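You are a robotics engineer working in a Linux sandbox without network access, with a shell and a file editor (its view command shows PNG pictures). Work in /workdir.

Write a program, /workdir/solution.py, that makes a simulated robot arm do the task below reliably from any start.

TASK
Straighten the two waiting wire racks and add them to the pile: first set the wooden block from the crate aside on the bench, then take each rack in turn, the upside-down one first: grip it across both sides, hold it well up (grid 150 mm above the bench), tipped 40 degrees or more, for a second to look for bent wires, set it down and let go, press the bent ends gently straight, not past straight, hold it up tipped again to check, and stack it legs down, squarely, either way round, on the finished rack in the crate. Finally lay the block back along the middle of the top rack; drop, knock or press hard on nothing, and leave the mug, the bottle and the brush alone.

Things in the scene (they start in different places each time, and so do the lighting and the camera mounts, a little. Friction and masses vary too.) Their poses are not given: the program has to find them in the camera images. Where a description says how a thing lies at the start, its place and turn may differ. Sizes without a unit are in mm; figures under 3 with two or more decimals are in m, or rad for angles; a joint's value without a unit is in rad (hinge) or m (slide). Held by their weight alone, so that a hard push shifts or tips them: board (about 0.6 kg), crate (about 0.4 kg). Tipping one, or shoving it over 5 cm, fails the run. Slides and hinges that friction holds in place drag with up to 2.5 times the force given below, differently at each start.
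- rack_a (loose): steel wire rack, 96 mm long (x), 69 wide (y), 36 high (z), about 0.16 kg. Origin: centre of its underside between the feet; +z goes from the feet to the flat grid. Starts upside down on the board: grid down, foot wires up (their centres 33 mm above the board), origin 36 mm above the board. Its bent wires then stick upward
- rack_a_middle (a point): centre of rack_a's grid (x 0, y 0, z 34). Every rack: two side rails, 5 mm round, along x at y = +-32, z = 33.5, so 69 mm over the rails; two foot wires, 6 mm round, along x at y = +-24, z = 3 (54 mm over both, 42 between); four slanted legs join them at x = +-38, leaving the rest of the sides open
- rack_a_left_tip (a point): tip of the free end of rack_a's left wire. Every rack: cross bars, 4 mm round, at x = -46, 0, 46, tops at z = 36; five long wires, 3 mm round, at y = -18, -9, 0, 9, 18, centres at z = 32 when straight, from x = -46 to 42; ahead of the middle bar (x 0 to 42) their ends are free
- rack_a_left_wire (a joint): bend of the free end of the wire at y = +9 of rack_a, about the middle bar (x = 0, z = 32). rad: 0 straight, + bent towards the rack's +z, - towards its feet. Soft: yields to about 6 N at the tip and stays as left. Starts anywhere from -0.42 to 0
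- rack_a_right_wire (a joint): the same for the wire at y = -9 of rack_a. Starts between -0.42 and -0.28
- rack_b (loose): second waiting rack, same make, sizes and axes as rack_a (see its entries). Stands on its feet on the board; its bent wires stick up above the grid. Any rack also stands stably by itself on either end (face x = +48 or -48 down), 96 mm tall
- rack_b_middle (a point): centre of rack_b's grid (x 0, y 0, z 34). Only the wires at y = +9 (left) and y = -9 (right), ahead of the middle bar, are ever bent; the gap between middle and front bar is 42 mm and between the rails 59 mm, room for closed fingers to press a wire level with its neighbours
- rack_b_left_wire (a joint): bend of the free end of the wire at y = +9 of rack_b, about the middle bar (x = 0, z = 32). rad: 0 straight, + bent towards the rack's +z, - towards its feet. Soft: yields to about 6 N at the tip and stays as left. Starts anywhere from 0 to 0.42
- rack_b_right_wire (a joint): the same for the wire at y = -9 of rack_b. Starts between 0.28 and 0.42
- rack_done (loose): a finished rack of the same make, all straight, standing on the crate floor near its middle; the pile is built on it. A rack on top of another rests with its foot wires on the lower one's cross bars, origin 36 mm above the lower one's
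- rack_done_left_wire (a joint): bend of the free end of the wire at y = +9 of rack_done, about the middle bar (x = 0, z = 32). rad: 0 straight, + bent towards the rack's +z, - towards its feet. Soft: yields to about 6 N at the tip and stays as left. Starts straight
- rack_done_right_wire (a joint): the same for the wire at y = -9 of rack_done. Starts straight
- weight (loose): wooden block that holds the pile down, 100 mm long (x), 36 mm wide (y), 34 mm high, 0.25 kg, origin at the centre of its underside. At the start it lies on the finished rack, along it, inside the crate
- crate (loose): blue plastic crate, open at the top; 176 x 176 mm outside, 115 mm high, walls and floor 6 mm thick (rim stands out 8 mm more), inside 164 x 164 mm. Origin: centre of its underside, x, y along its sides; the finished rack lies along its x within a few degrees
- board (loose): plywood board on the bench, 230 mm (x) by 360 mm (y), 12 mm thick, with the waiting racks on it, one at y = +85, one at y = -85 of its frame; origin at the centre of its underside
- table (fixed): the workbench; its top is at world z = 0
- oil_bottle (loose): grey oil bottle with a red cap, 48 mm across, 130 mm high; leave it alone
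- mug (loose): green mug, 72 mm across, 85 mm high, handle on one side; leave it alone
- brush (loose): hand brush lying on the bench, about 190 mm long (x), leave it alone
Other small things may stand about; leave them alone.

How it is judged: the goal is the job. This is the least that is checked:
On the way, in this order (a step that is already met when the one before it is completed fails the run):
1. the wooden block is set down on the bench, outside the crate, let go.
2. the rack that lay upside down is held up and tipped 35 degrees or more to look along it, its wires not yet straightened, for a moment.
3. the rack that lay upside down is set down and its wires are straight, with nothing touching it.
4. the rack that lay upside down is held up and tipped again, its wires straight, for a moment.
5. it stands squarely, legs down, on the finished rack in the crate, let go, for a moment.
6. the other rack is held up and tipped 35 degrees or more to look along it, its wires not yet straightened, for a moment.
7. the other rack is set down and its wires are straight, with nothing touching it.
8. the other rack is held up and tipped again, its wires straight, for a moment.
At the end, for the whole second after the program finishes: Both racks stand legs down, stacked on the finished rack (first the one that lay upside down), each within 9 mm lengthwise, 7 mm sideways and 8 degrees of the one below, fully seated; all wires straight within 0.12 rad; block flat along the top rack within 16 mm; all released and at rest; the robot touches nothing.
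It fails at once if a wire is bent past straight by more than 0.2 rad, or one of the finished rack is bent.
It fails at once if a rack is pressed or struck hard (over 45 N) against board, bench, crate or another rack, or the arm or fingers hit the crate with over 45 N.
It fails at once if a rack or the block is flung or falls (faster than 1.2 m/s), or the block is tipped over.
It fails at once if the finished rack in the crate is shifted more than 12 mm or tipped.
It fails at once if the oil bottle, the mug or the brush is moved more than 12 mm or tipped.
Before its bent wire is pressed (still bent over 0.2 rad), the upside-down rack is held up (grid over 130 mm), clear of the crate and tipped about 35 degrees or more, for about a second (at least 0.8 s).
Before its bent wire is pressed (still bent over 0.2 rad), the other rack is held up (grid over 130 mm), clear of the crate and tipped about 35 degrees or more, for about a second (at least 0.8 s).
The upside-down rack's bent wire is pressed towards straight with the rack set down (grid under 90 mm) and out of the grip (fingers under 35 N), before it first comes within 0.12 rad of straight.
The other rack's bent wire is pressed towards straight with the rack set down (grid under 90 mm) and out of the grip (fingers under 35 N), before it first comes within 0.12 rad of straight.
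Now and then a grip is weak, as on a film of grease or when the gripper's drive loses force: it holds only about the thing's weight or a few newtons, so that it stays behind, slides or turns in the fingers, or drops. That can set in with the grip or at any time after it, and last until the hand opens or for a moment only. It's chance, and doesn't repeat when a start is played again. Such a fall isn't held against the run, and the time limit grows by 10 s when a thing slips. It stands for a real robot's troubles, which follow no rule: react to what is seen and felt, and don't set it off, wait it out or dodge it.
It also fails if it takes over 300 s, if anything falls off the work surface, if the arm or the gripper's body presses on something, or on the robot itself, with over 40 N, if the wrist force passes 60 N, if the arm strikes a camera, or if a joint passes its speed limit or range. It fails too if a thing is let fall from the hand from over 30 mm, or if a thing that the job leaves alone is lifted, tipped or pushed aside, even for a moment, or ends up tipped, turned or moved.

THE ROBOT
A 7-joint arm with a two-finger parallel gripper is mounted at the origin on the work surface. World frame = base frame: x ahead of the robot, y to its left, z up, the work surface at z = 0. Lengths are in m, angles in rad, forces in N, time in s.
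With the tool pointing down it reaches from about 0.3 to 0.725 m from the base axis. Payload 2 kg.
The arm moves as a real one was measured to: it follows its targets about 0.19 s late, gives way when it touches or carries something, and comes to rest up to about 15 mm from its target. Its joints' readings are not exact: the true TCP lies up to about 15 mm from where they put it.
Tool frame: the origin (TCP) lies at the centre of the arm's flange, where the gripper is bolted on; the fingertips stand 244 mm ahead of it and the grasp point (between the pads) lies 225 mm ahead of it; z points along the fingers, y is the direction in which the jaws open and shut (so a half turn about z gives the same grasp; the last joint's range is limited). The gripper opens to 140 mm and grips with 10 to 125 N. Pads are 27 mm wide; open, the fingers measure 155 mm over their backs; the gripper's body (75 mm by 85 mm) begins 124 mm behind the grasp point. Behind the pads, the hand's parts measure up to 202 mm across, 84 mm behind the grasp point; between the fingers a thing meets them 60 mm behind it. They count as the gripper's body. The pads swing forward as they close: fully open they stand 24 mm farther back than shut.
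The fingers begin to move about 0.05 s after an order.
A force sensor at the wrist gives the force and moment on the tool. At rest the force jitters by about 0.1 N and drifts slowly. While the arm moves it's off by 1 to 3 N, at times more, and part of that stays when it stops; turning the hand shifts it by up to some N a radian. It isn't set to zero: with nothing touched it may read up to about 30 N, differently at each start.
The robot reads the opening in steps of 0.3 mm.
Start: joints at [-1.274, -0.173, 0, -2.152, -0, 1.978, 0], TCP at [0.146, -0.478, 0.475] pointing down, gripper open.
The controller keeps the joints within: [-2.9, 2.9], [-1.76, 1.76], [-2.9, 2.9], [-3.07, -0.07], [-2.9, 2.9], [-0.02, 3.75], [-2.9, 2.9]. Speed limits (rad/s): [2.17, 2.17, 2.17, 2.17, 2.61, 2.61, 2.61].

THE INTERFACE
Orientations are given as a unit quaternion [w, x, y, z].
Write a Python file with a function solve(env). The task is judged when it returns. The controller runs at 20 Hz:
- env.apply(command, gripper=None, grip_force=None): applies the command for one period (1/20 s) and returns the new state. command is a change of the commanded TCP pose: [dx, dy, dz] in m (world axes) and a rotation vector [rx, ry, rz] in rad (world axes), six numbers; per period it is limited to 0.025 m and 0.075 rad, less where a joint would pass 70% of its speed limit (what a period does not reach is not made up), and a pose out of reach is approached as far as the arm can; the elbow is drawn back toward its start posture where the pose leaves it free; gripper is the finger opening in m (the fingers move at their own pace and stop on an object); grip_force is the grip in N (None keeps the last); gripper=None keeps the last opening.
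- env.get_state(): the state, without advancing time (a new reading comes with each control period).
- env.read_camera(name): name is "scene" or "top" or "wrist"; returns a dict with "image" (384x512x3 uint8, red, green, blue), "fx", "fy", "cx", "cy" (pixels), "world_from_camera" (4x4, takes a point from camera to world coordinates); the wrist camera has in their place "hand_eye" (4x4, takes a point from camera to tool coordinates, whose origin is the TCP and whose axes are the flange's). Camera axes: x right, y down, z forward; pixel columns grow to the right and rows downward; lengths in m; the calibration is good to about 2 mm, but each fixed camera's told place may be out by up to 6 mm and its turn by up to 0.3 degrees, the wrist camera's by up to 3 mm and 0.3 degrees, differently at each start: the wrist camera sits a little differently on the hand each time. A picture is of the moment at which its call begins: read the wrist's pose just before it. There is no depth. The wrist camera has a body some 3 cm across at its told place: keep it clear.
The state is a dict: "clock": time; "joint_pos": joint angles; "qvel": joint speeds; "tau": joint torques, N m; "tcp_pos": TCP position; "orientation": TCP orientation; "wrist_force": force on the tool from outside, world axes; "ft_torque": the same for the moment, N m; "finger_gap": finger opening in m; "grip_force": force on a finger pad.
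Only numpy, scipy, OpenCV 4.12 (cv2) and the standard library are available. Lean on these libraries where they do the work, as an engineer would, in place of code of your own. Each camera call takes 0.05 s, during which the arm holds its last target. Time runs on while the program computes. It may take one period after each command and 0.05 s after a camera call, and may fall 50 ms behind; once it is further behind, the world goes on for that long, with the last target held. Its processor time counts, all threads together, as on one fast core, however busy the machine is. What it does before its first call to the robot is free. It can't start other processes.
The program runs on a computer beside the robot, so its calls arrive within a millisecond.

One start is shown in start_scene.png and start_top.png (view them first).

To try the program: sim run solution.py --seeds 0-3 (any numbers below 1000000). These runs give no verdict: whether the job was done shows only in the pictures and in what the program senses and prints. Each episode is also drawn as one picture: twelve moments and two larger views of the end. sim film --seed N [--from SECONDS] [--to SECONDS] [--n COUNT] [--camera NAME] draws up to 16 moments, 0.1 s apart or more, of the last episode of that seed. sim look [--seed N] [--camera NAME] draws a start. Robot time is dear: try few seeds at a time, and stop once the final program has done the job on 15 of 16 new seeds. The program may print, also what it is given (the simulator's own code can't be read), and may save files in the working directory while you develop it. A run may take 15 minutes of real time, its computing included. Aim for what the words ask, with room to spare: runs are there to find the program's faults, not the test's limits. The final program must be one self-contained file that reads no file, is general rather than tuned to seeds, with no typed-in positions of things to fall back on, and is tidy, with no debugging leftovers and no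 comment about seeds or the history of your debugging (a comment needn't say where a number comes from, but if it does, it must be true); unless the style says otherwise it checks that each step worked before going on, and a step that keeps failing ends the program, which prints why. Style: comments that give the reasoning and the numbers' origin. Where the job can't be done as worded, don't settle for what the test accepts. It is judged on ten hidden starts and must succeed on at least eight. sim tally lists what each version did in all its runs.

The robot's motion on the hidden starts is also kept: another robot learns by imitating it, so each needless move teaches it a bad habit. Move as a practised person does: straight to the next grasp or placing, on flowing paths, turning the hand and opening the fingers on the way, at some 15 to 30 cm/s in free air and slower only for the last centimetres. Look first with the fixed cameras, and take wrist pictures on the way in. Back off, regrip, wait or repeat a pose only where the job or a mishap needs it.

View /workdir/start_scene.png

View /workdir/start_top.png

```bash
cd /workdir; ls -la; sim --help; nproc; python3 -c "import numpy,scipy,cv2,sys;print(numpy.__version__,scipy.__version__,cv2.__version__,sys.version)"; pip list 2>/dev/null
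```

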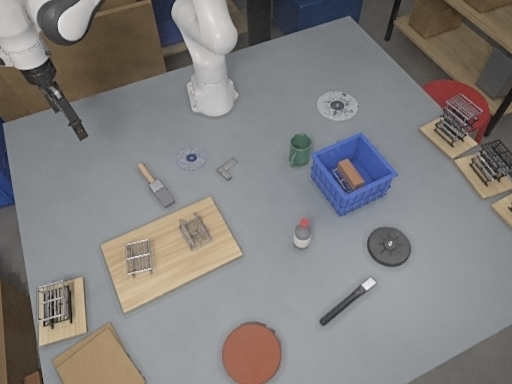

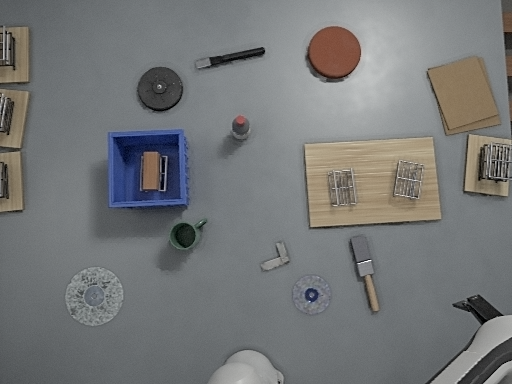

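```text
total 524
drwxr-xr-x  3 agent agent   4096 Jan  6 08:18 .
drwxr-xr-x 23 root  root    4096 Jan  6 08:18 ..
drwxr-xr-x  2 agent agent   4096 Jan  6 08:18 pics
-rw-r--r--  1 agent agent 261134 Jan  1  1970 start_scene.png
-rw-r--r--  1 agent agent 259274 Jan  1  1970 start_top.png
usage: sim [-h] {run,look,film,tally} ...

positional arguments:
  {run,look,film,tally}

options:
  -h, --help            show this help message and exit
4
2.3.5 1.16.1 4.12.0 3.13.15 (main, Aug  5 2026, 12:25:43) [GCC 15.3.0]
```

```bash
cd /workdir; for c in run look film tally; do sim $c --help; done; ls pics; sim tally
```

```text
usage: sim run [-h] [--seeds SEEDS] [--film] program

positional arguments:
  program

options:
  -h, --help     show this help message and exit
  --seeds SEEDS
  --film
usage: sim look [-h] [--seed SEED] [--camera CAMERA]

options:
  -h, --help       show this help message and exit
  --seed SEED
  --camera CAMERA
usage: sim film [-h] [--seed SEED] [--from START] [--to STOP] [--n N]
                [--camera CAMERA]

options:
  -h, --help       show this help message and exit
  --seed SEED
  --from START
  --to STOP
  --n N
  --camera CAMERA
usage: sim tally [-h] [program]

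positional arguments:
  program

options:
  -h, --help  show this help message and exit
no runs yet
```

```bash
cd /workdir; for s in 0 1 2 3; do sim look --seed $s; done; sim look --seed 0 --camera wrist; ls pics
```

```text
picture: /workdir/pics/look_1.png
picture: /workdir/pics/look_2.png
picture: /workdir/pics/look_3.png
picture: /workdir/pics/look_4.png
picture: /workdir/pics/look_5.png
look_1.png
look_2.png
look_3.png
look_4.png
look_5.png
```

View /workdir/pics/look_1.png

View /workdir/pics/look_2.png

View /workdir/pics/look_5.png

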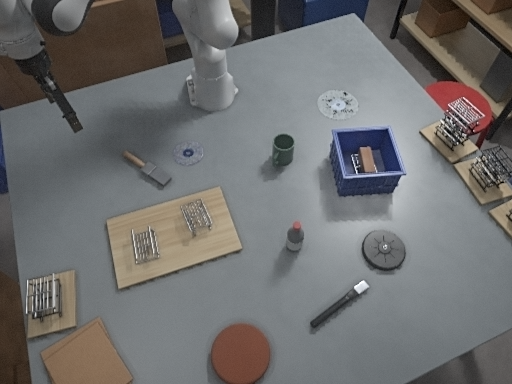

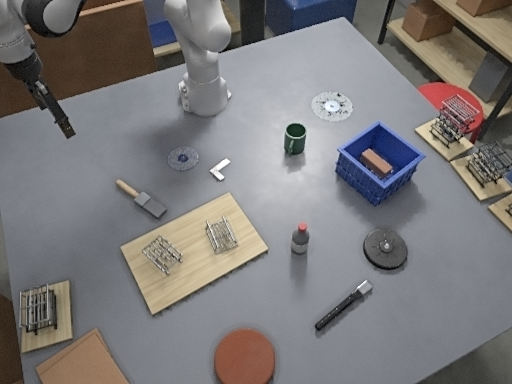

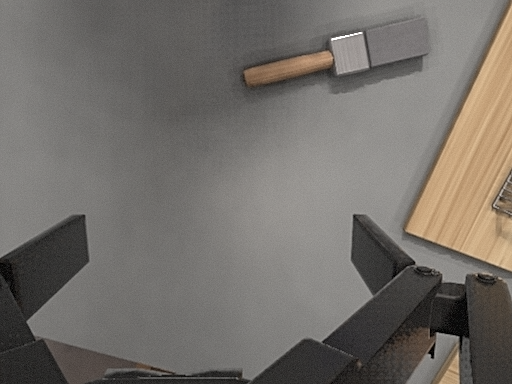

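```bash
cd /workdir; mkdir -p dev data; cat > dev/p0.py <<'E'
import numpy as np, pickle, cv2, os, time
def solve(env):
    np.set_printoptions(precision=4,suppress=True)
    s=env.get_state(); print(s)
    d={}
    for c in ['scene','top','wrist']:
        r=env.read_camera(c); d[c]=r
        print(c,{k:v for k,v in r.items() if k!='image'})
    d['state']=s
    n=len(os.listdir('/workdir/data'))
    pickle.dump(d,open('/workdir/data/start_%d_%d.pkl'%(n,os.getpid()),'wb'))
    print([a for a in dir(env) if not a.startswith('_')])
E
sim run dev/p0.py --seeds 0-1; ls data pics
for s in $(seq 4 19); do sim look --seed $s --camera top; done
```

```text
seed 0: ran (1.45 s)
  peaks (forces smoothed over 0.04 s; joint_speed as a share of its limit): {'wrist_N': 0.06, 'joint_speed': 0.0}
  printed:
    {'clock': 0.0, 'joint_pos': array([-1.274 , -0.1742,  0.0002, -2.151 , -0.    ,  1.9786,  0.    ]), 'qvel': array([-0.0023, -0.0009, -0.0016,  0.0001,  0.0011,  0.0039,  0.0001]), 'tau': array([ -0.0498, -25.1998,  -0.2186,  23.6716,   0.6521,   2.4753,
            -0.0347]), 'tcp_pos': array([ 0.1464, -0.4781,  0.4759]), 'orientation': array([ 0.0006,  0.8039, -0.5947,  0.0007]), 'wrist_force': array([  7.2818,  13.9714, -23.4005]), 'ft_torque': array([ 0.4534, -0.0147,  0.1305]), 'grip_force': 0.0, 'finger_gap': 0.139988}
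    scene {'fx': 410.23858525449884, 'fy': 410.23858525449884, 'cx': 260.6598068420662, 'cy': 189.8580289781881, 'world_from_camera': array([[ 0.4009,  0.769 , -0.4979,  1.0985],
           [ 0.9161, -0.3344,  0.2211, -0.2943],
           [ 0.0035, -0.5447, -0.8386,  1.1119],
           [ 0.    ,  0.    ,  0.    ,  1.    ]])}
    top {'fx': 440.4283814402994, 'fy': 440.4283814402994, 'cx': 255.77547646842854, 'cy': 189.55986789298825, 'world_from_camera': array([[-0.0073, -0.993 ,  0.118 ,  0.3505],
           [-1.    ,  0.0071, -0.0028, -0.0286],
           [ 0.0019, -0.1181, -0.993 ,  1.193 ],
           [ 0.    ,  0.    ,  0.    ,  1.    ]])}
    wrist {'fx': 392.5191980570591, 'fy': 392.5191980570591, 'cx': 255.04340830105363, 'cy': 185.99957564653636, 'hand_eye': array([[ 0.0007,  0.979 ,  0.2038, -0.0672],
           [-1.    ,  0.0005,  0.001 , -0.0192],
           [ 0.0009, -0.2038,  0.979 ,  0.0202],
           [ 0.    ,  0.    ,  0.    ,  1.    ]])}
    ['MotionError', 'apply', 'get_state', 'read_camera']
seed 1: ran (1.45 s)
  peaks (forces smoothed over 0.04 s; joint_speed as a share of its limit): {'wrist_N': 0.06, 'joint_speed': 0.0}
  printed:
    {'clock': 0.0, 'joint_pos': array([-1.274 , -0.1742,  0.0002, -2.151 ,  0.    ,  1.9786, -0.    ]), 'qvel': array([-0.002 , -0.0001,  0.0028,  0.0021,  0.0014,  0.0021,  0.0007]), 'tau': array([ -0.0465, -25.1755,  -0.2069,  23.7006,   0.6737,   2.4847,
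            -0.0351]), 'tcp_pos': array([ 0.1464, -0.4781,  0.4759]), 'orientation': array([ 0.0006,  0.804 , -0.5947,  0.0007]), 'wrist_force': array([  2.0739, -13.3365,  -6.0346]), 'ft_torque': array([ 0.0312, -0.0171,  0.0329]), 'grip_force': 0.0, 'finger_gap': 0.139988}
    scene {'fx': 410.23858525449884, 'fy': 410.23858525449884, 'cx': 260.6598068420662, 'cy': 189.8580289781881, 'world_from_camera': array([[ 0.4326,  0.7463, -0.5059,  1.1013],
           [ 0.9015, -0.3539,  0.249 , -0.3157],
           [ 0.0068, -0.5638, -0.8259,  1.0735],
           [ 0.    ,  0.    ,  0.    ,  1.    ]])}
    top {'fx': 440.4283814402994, 'fy': 440.4283814402994, 'cx': 255.77547646842854, 'cy': 189.55986789298825, 'world_from_camera': array([[-0.02  , -0.9917,  0.1272,  0.333 ],
           [-0.9998,  0.0203,  0.0007, -0.018 ],
           [-0.0033, -0.1272, -0.9919,  1.214 ],
           [ 0.    ,  0.    ,  0.    ,  1.    ]])}
    wrist {'fx': 392.5191980570591, 'fy': 392.5191980570591, 'cx': 255.04340830105363, 'cy': 185.99957564653636, 'hand_eye': array([[ 0.0007,  0.979 ,  0.2038, -0.0672],
           [-1.    ,  0.0005,  0.001 , -0.0192],
           [ 0.0009, -0.2038,  0.979 ,  0.0202],
           [ 0.    ,  0.    ,  0.    ,  1.    ]])}
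    ['MotionError', 'apply', 'get_state', 'read_camera']
2 run
data:
start_0_1144.pkl
start_1_1145.pkl

pics:
look_1.png
look_2.png
look_3.png
look_4.png
look_5.png
picture: /workdir/pics/look_6.png
picture: /workdir/pics/look_7.png
picture: /workdir/pics/look_8.png
picture: /workdir/pics/look_9.png
picture: /workdir/pics/look_10.png
picture: /workdir/pics/look_11.png
picture: /workdir/pics/look_12.png
picture: /workdir/pics/look_13.png
picture: /workdir/pics/look_14.png
picture: /workdir/pics/look_15.png
picture: /workdir/pics/look_16.png
picture: /workdir/pics/look_17.png
picture: /workdir/pics/look_18.png
picture: /workdir/pics/look_19.png
picture: /workdir/pics/look_20.png
picture: /workdir/pics/look_21.png
```

```bash
cd /workdir; python3 -c "
import cv2,numpy as np
im=[cv2.imread('pics/look_%d.png'%i) for i in range(6,22)]
print(im[0].shape)
cv2.imwrite('m.png',np.vstack([np.hstack(im[i*4:i*4+4]) for i in range(4)]))
import pickle
d=pickle.load(open('data/start_0_1144.pkl','rb'))
t=d['top']['image'][:,:,::-1]
cv2.imwrite('z.png',cv2.resize(t[100:260,60:480],None,fx=4,fy=4,interpolation=cv2.INTER_CUBIC))
"
```

View /workdir/m.png

View /workdir/z.png

```text
(384, 512, 3)
```

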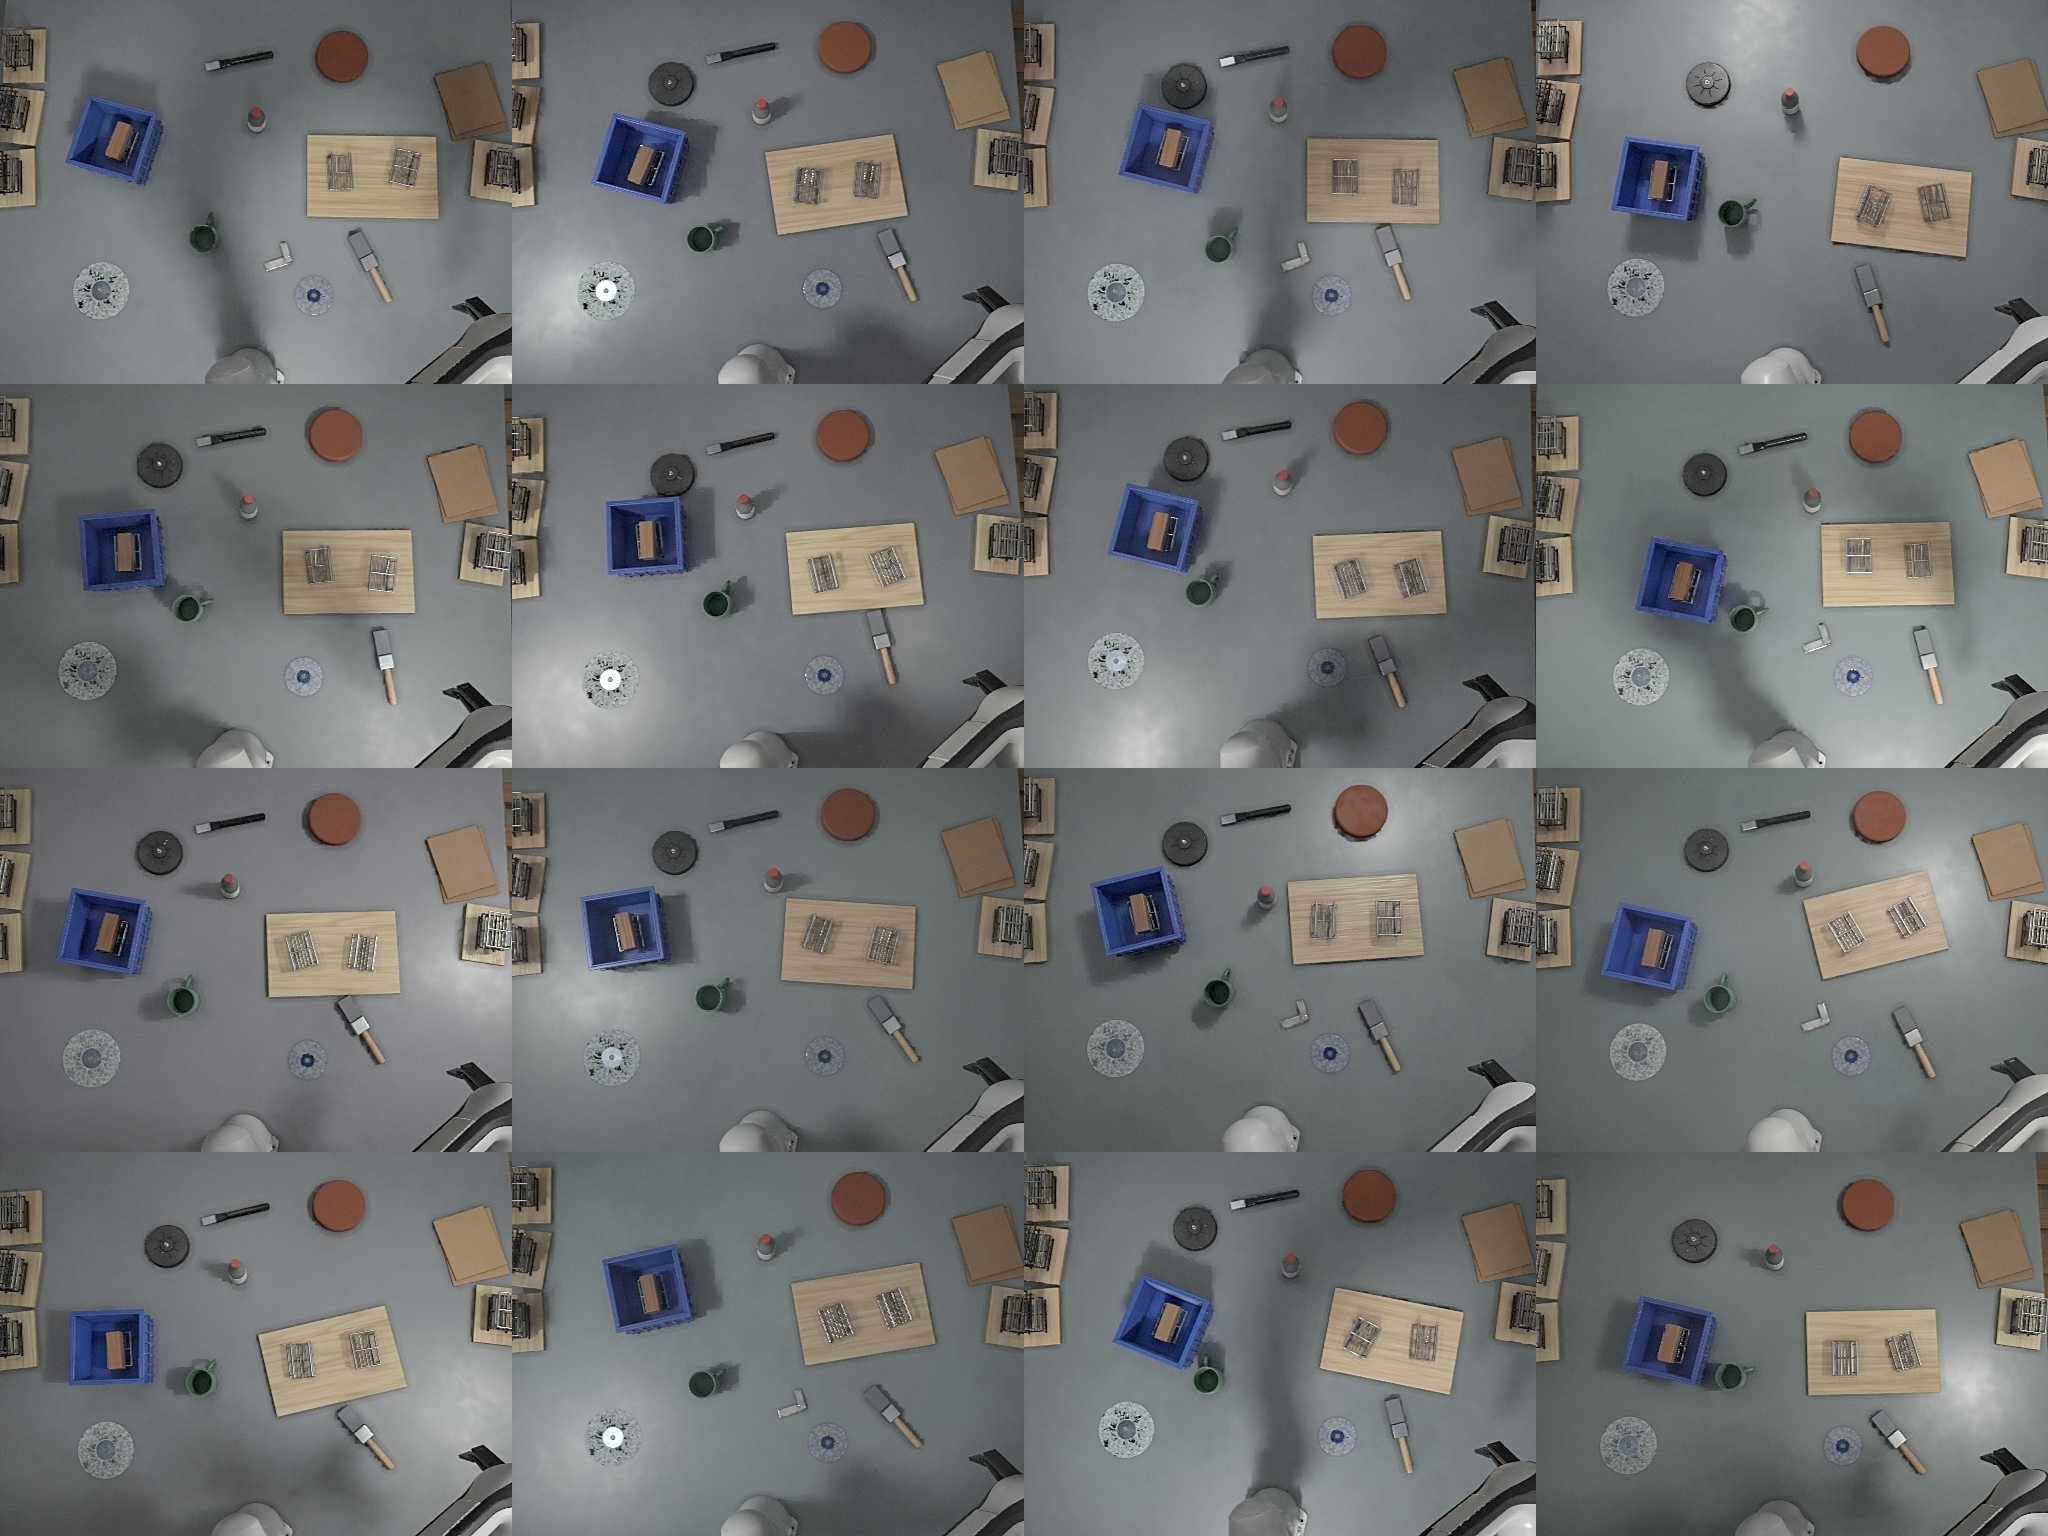

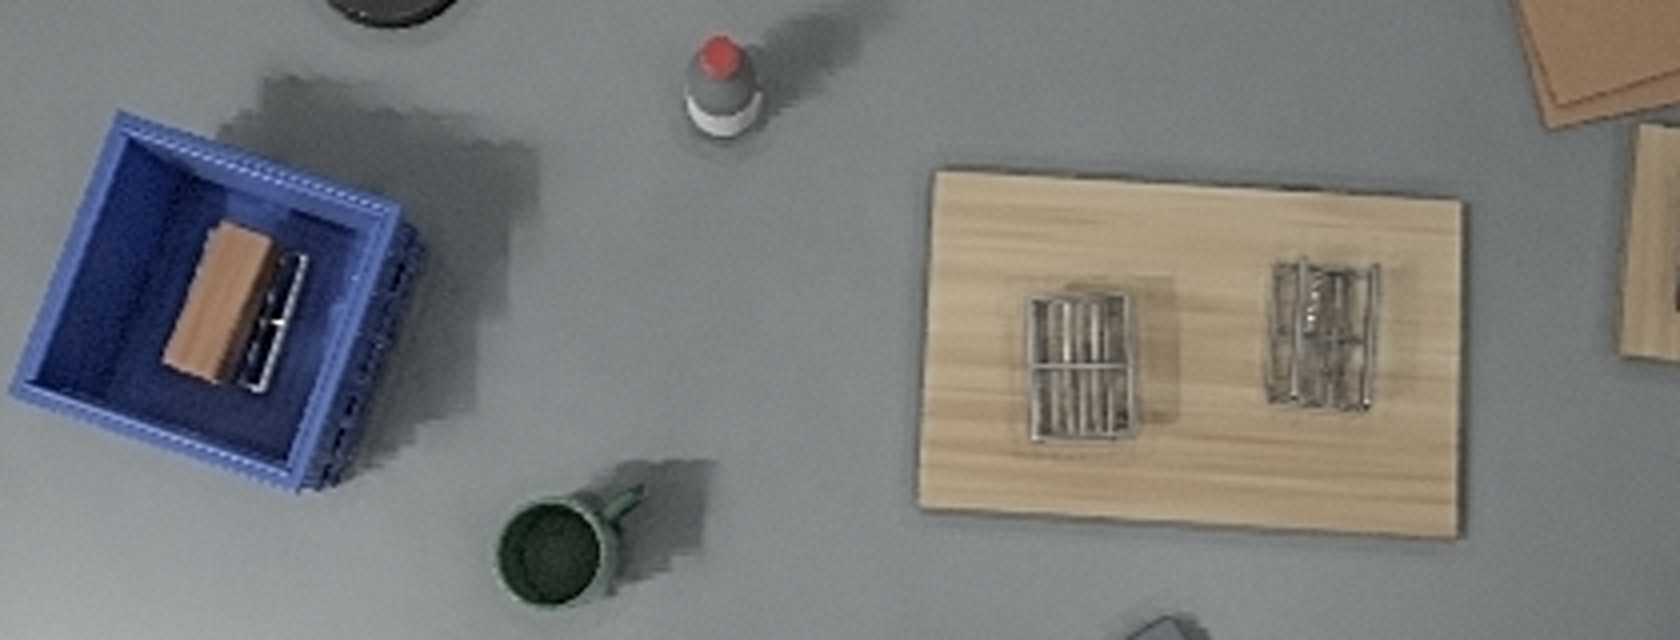

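```bash
cd /workdir; cat > dev/log.py <<'E'

# ---- development logger (appended to the program under test) ----
_solve = solve
class _Log:
    def __init__(s, env):
        s.env=env; s.steps=[]; s.pics=[]; s.notes=[]
    def get_state(s): return s.env.get_state()
    def apply(s, c, gripper=None, grip_force=None):
        st=s.env.apply(c, gripper, grip_force); s.steps.append((np.array(c),gripper,grip_force,st)); return st
    def read_camera(s, n):
        st=s.env.get_state(); r=s.env.read_camera(n); s.pics.append((n,st,r)); return r
def solve(env):
    import pickle, hashlib, traceback
    np.set_printoptions(precision=4,suppress=True,linewidth=150)
    L=_Log(env); globals()['LOG']=L
    tag='%.0f'%(abs(env.get_state()['wrist_force'][0])*1000)
    print('tag',tag)
    try: _solve(L)
    except Exception: print(traceback.format_exc())
    finally: pickle.dump((L.steps,L.pics,L.notes),open('/workdir/data/run_%s.pkl'%tag,'wb'))
E
cat > dev/p1.py <<'E'
import numpy as np
from scipy.spatial.transform import Rotation as Rot
def solve(env):
    s=env.get_state()
    top=env.read_camera('top'); env.read_camera('scene'); env.read_camera('wrist')
    def bp(u,v,z):
        T=top['world_from_camera']; d=T[:3,:3]@[(u-top['cx'])/top['fx'],(v-top['cy'])/top['fy'],1]
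        return T[:3,3]+d*(z-T[2,3])/d[2]
    blk=bp(115,176,.076); rb=bp(331,191.5,.046); ra=bp(391,184,.03); print(blk,rb,ra)
    C=dict(p=s['tcp_pos'].copy(),R=Rot.from_quat(s['orientation'],scalar_first=True))
    def down(y): return Rot.from_euler('z',y)*Rot.from_euler('x',np.pi)
    def go(tip,R,T,g=None,hold=10,stop=None):
        p=np.array(tip)-R.apply([0,0,.244]); p0,R0=C['p'].copy(),C['R']; rv=(R*R0.inv()).as_rotvec()
        n=int(T*20); f0=env.get_state()['wrist_force']
        for i in range(1,n+1):
            u=i/n; a=u*u*(3-2*u) if stop is None else u
            pn=p0+a*(p-p0); Rn=Rot.from_rotvec(a*rv)*R0
            s=env.apply(np.r_[pn-C['p'],(Rn*C['R'].inv()).as_rotvec()],g); C['p'],C['R']=pn,Rn
            if stop and s['wrist_force'][2]-f0[2]>stop: break
        for i in range(hold): s=env.apply(np.zeros(6))
        print('%.2f'%s['clock'],'err',(s['tcp_pos']-C['p'])*1e3,np.degrees((Rot.from_quat(s['orientation'],scalar_first=True)*C['R'].inv()).as_rotvec()),'F',s['wrist_force'],'gap',s['finger_gap'],'tipz',s['tcp_pos'][2]-.244)
    for r in (ra,rb):
        go([r[0],r[1],.16],down(0),1.6,.1); env.read_camera('wrist')
        go([r[0],r[1],.075],down(0),.8); env.read_camera('wrist')
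    go([r[0],r[1],.075],down(0),.3,0.0,hold=25); env.read_camera('wrist')
    go([r[0]-.075,r[1],.04],down(0),.8); env.read_camera('wrist')
    go([r[0]-.075,r[1],-.04],down(0),5,stop=18); env.read_camera('wrist')
    go([r[0]-.075,r[1],.2],down(0),1.2,.08,hold=0)
    go([blk[0],blk[1],.2],down(-.38),2.5); env.read_camera('wrist')
    go([blk[0],blk[1],.125],down(-.38),.8); env.read_camera('wrist');env.read_camera('top');env.read_camera('scene')
E
cat dev/p1.py dev/log.py > dev/t.py; sim run dev/t.py --seeds 0; ls data pics | head -40
```

```text
seed 0: ran (19.35 s)
  peaks (forces smoothed over 0.04 s; joint_speed as a share of its limit): {'wrist_N': 25.28, 'joint_speed': 0.36}
  printed:
    tag 7282
    [0.5208 0.3286 0.076 ] [ 0.4803 -0.229   0.046 ] [ 0.5011 -0.3923  0.03  ]
    2.25 err [-2.0053  2.9272 -0.8601] [ 0.0941 -0.7542 -0.7763] F [  3.5669  12.6676 -23.5284] gap 0.099856 tipz 0.1591398824164445
    3.60 err [ 1.6657  0.5057 -1.1084] [ 0.6061  0.5575 -0.5776] F [  3.2327  12.7626 -23.657 ] gap 0.099856 tipz 0.07389164628765732
    5.75 err [ 6.3114 -4.1155 -2.5764] [-0.909  -0.2949  1.0821] F [  3.9362  12.0028 -23.723 ] gap 0.099856 tipz 0.15742360519072424
    7.10 err [ 0.7895 -1.245  -0.7533] [0.2872 0.7975 0.9498] F [  3.4859  12.7544 -23.4895] gap 0.099856 tipz 0.07424672872554006
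    8.70 err [ 0.8202 -1.225  -0.8586] [0.1136 0.8832 0.9567] F [  3.8827  12.5906 -23.566 ] gap 0.0 tipz 0.07414139202158121
    10.05 err [11.6577 -1.3756  9.0658] [-0.7071 -0.2346 -0.2266] F [  5.5926  11.6616 -17.7312] gap 0.0 tipz 0.04906581868831639
    12.30 err [10.7751 -0.2444 35.7071] [-1.0216 -0.892  -0.193 ] F [ 2.2061 17.1465  0.907 ] gap -0.0 tipz 0.0485070796394973
    13.55 err [  2.3225  -2.4967 -14.8004] [-0.9402 -0.349  -0.5734] F [  3.4111  13.3898 -22.6786] gap 0.07994799999999999 tipz 0.185199609720464
    16.55 err [-0.5268 -3.8784 -2.1937] [ 0.964  -0.5638  0.5309] F [  4.4922  13.649  -23.6404] gap 0.07994799999999999 tipz 0.19780631000077065
    17.90 err [ 2.6979 -1.5485 -1.4191] [-0.4016  0.8274  0.4646] F [  4.2897  13.9483 -23.9165] gap 0.07994799999999999 tipz 0.12358088850302518
seed 0 drawn, picture: /workdir/pics/film_3_0.png
1 run
data:
run_7282.pkl
start_0_1144.pkl
start_1_1145.pkl

pics:
film_3_0.png
look_1.png
look_10.png
look_11.png
look_12.png
look_13.png
look_14.png
look_15.png
look_16.png
look_17.png
look_18.png
look_19.png
look_2.png
look_20.png
look_21.png
look_3.png
look_4.png
look_5.png
look_6.png
look_7.png
look_8.png
look_9.png
```

```bash
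cd /workdir; python3 -c "
import cv2,numpy as np,pickle
np.set_printoptions(precision=4,suppress=True,linewidth=150)
S,P,_=pickle.load(open('data/run_7282.pkl','rb'))
im=[r['image'][:,:,::-1] for n,s,r in P if n=='wrist'][1:]
print(len(im))
cv2.imwrite('m.png',np.vstack([np.hstack(im[i*3:i*3+3]) for i in range(3)]))
cv2.imwrite('z.png',np.hstack([cv2.resize(im[i][60:320,100:360],None,fx=3.5,fy=3.5,interpolation=cv2.INTER_CUBIC) for i in (1,3)]))
"
```

View /workdir/m.png

View /workdir/z.png

View /workdir/pics/film_3_0.png

```text
9
```

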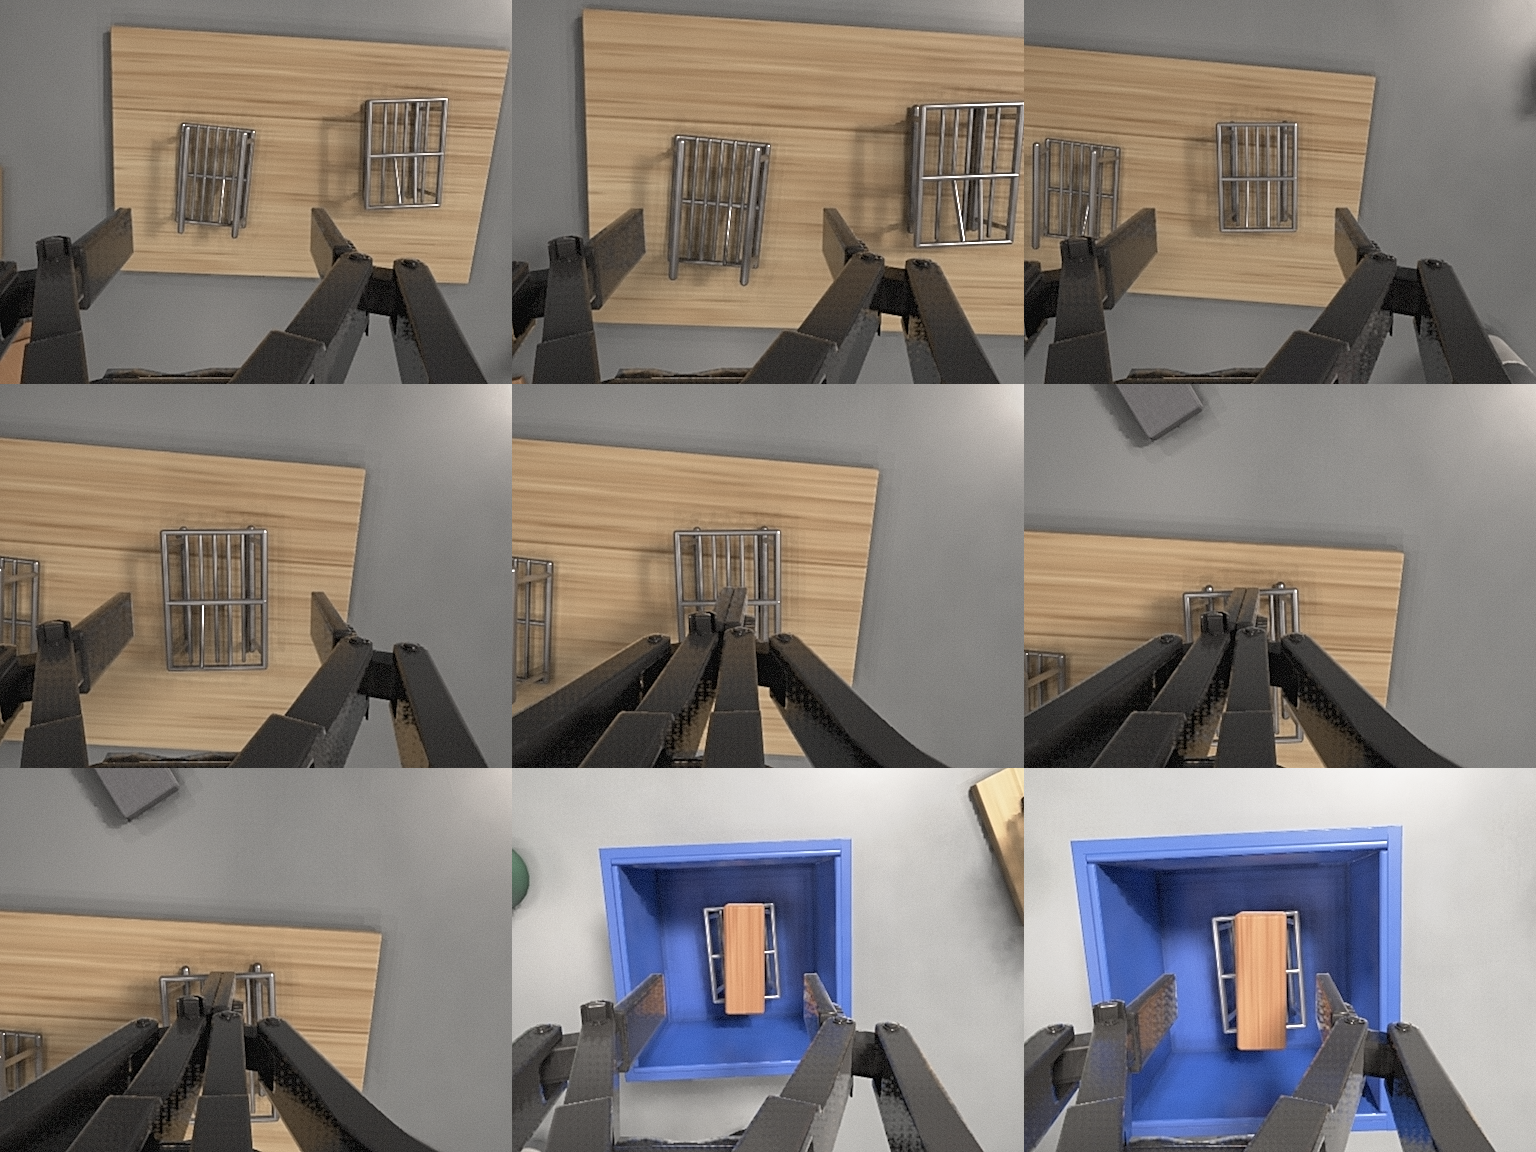

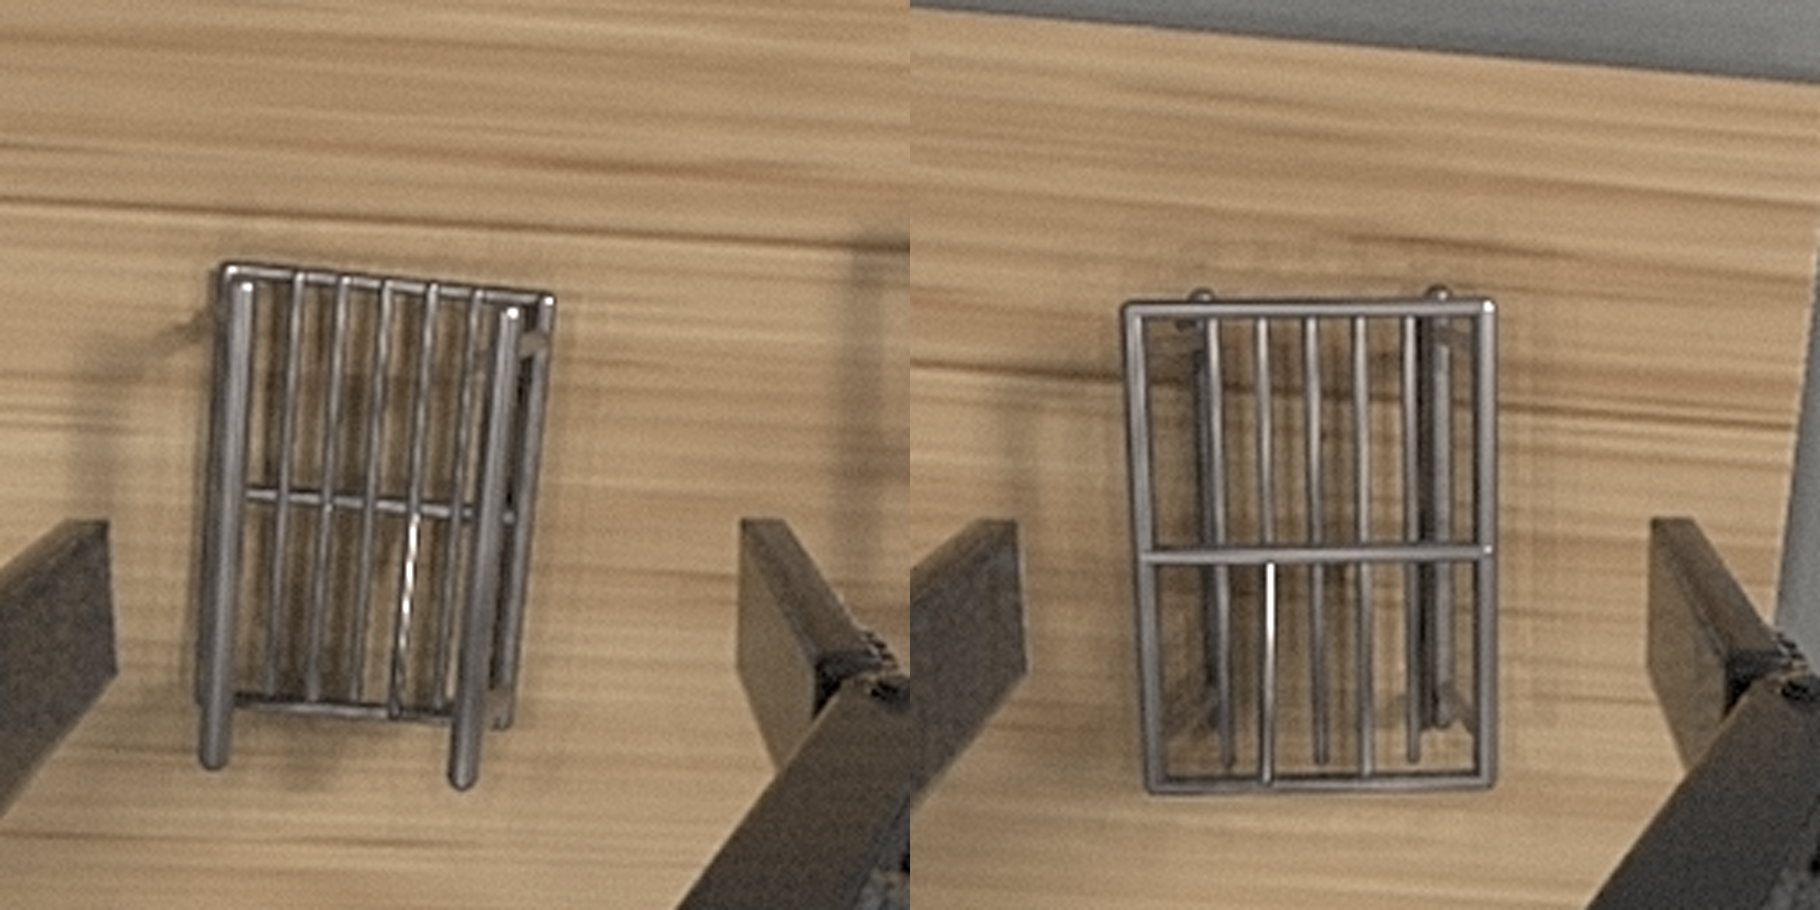

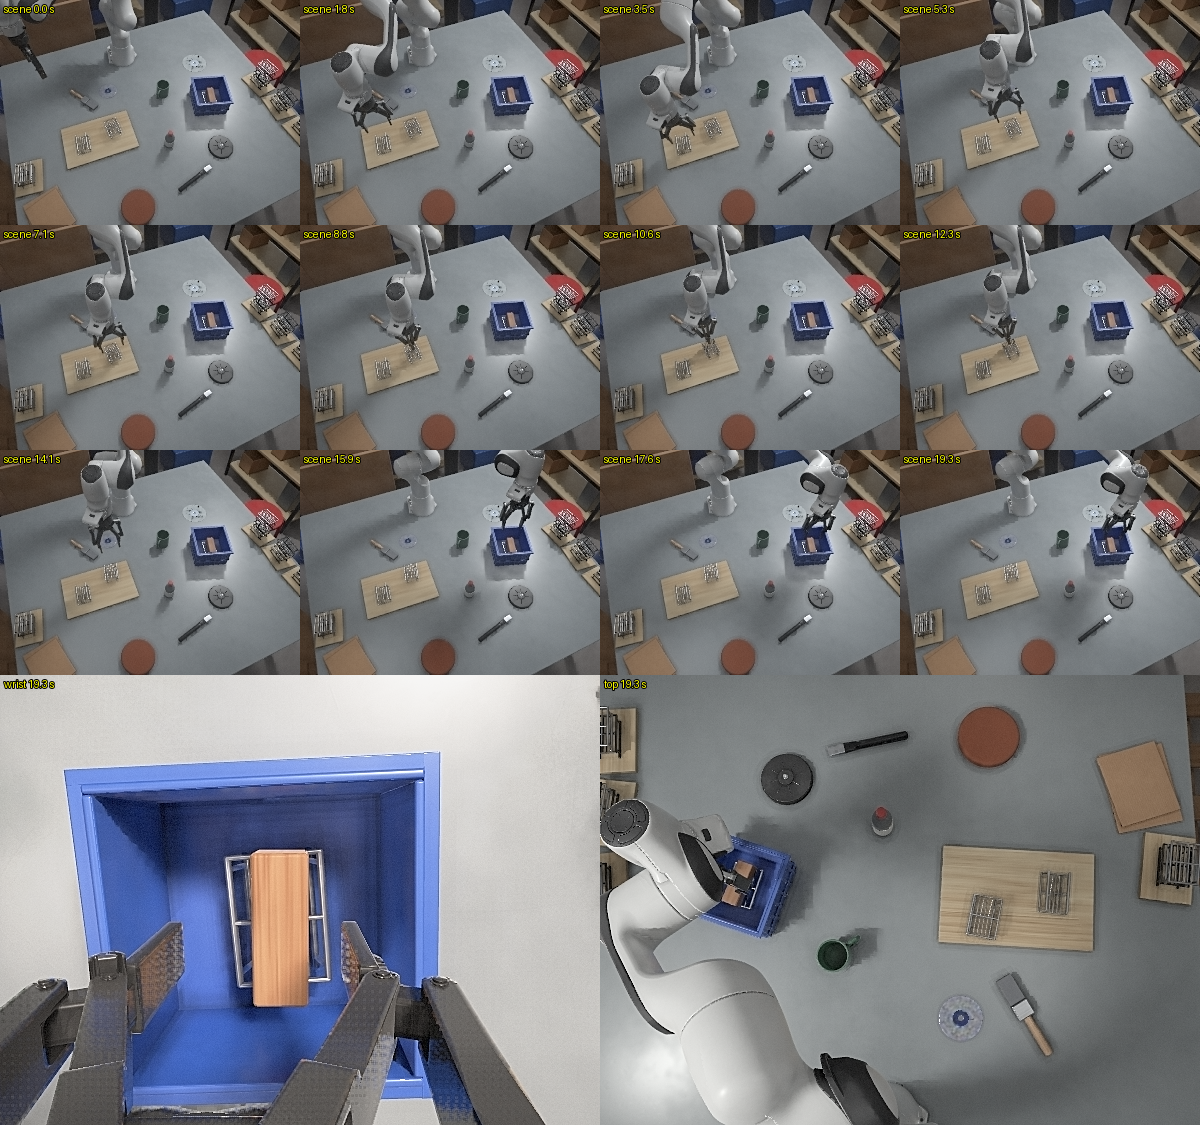

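```bash
cd /workdir; python3 -c "import matplotlib" ; cat > dev/plot.py <<'E'
import cv2,numpy as np
def plot(panels,fn,W=1800,H=260):
    out=[]
    for title,t,Y in panels:
        Y=np.asarray(Y).reshape(len(t),-1); im=np.full((H,W,3),255,np.uint8)
        lo,hi=Y.min(),Y.max(); hi+=1e-9
        X=lambda x:(60+(np.asarray(x)-t[0])/(t[-1]-t[0])*(W-70)); V=lambda y:H-20-(np.asarray(y)-lo)/(hi-lo)*(H-30)
        st=10**np.floor(np.log10((hi-lo)/2)); st*= 5 if (hi-lo)/st>16 else 2 if (hi-lo)/st>8 else 1
        for y in np.arange(np.ceil(lo/st)*st,hi,st):
            cv2.line(im,(60,int(V(y))),(W,int(V(y))),(215,215,215)); cv2.putText(im,'%g'%round(y,4),(2,int(V(y))+4),0,.4,(0,0,0))
        for x in np.arange(np.ceil(t[0]),t[-1],max(1,int((t[-1]-t[0])/40))):
            cv2.line(im,(int(X(x)),0),(int(X(x)),H-20),(215,215,215)); cv2.putText(im,'%d'%x,(int(X(x))-5,H-5),0,.4,(0,0,0))
        for k in range(Y.shape[1]):
            cv2.polylines(im,[np.c_[X(t),V(Y[:,k])].astype(np.int32)],False,[(0,0,255),(0,160,0),(255,0,0),(200,0,200),(0,160,200),(200,160,0),(0,0,0)][k%7],1,cv2.LINE_AA)
        cv2.putText(im,title,(70,15),0,.55,(0,0,0)); out.append(im)
    cv2.imwrite(fn,np.vstack(out))
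E
cat > dev/a1.py <<'E'
import pickle,numpy as np
from plot import plot
from scipy.spatial.transform import Rotation as Rot
np.set_printoptions(precision=4,suppress=True,linewidth=150)
S,P,_=pickle.load(open('data/run_7282.pkl','rb'))
s0=P[0][1]
t=np.array([s[3]['clock'] for s in S]); c=np.array([s[0] for s in S])
cp=s0['tcp_pos']+np.cumsum(c[:,:3],0); R=Rot.from_quat(s0['orientation'],scalar_first=True); cR=[]
for r in c[:,3:]: R=Rot.from_rotvec(r)*R; cR.append(R)
cR=Rot.concatenate(cR)
p=np.array([s[3]['tcp_pos'] for s in S]); mR=Rot.from_quat([s[3]['orientation'] for s in S],scalar_first=True)
tip=p+mR.apply([0,0,.244]); ct=cp+cR.apply([0,0,.244])
F=np.array([s[3]['wrist_force'] for s in S]); F-=F[0]
d=3
e=tip[d:]-ct[:-d]; er=np.degrees((mR[d:]*cR[:-d].inv()).as_rotvec())
plot([('v',t[1:],np.diff(tip,axis=0)*20),('tip err delayed',t[d:],np.clip(e*1e3,-15,15)),('rot err',t[d:],er),('F',t,F),('gap',t,[s[3]['finger_gap'] for s in S]),('qv',t,np.clip([s[3]['qvel'] for s in S],-.1,.1))],'z.png')
def fk(q):
    a=[0,0,0,.0825,-.0825,0,.088];d=[.333,0,.316,0,.384,0,0.107];al=np.array([0,-1,1,1,-1,1,1])*np.pi/2
    T=np.eye(4)
    for i in range(7):
        ca,sa,c,s=np.cos(al[i]),np.sin(al[i]),np.cos(q[i]),np.sin(q[i])
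        T=T@np.array([[c,-s,0,a[i]],[s*ca,c*ca,-sa,-sa*d[i]],[s*sa,c*sa,ca,ca*d[i]],[0,0,0,1]])
    return T
for i in (0,50,100,340):
    T=fk(S[i][3]['joint_pos']); print(S[i][3]['joint_pos'],T[:3,3]-p[i],(Rot.from_matrix(T[:3,:3])*mR[i].inv()).as_rotvec())
E
PYTHONPATH=dev python3 dev/a1.py
```

View /workdir/z.png

```text
Traceback (most recent call last):
  File "<string>", line 1, in <module>
    import matplotlib
ModuleNotFoundError: No module named 'matplotlib'
Traceback (most recent call last):
  File "/workdir/dev/a1.py", line 2, in <module>
    from plot import plot
  File "/workdir/dev/plot.py", line 1, in <module>
    import cv2,numpy as np
ModuleNotFoundError: No module named 'cv2'
```

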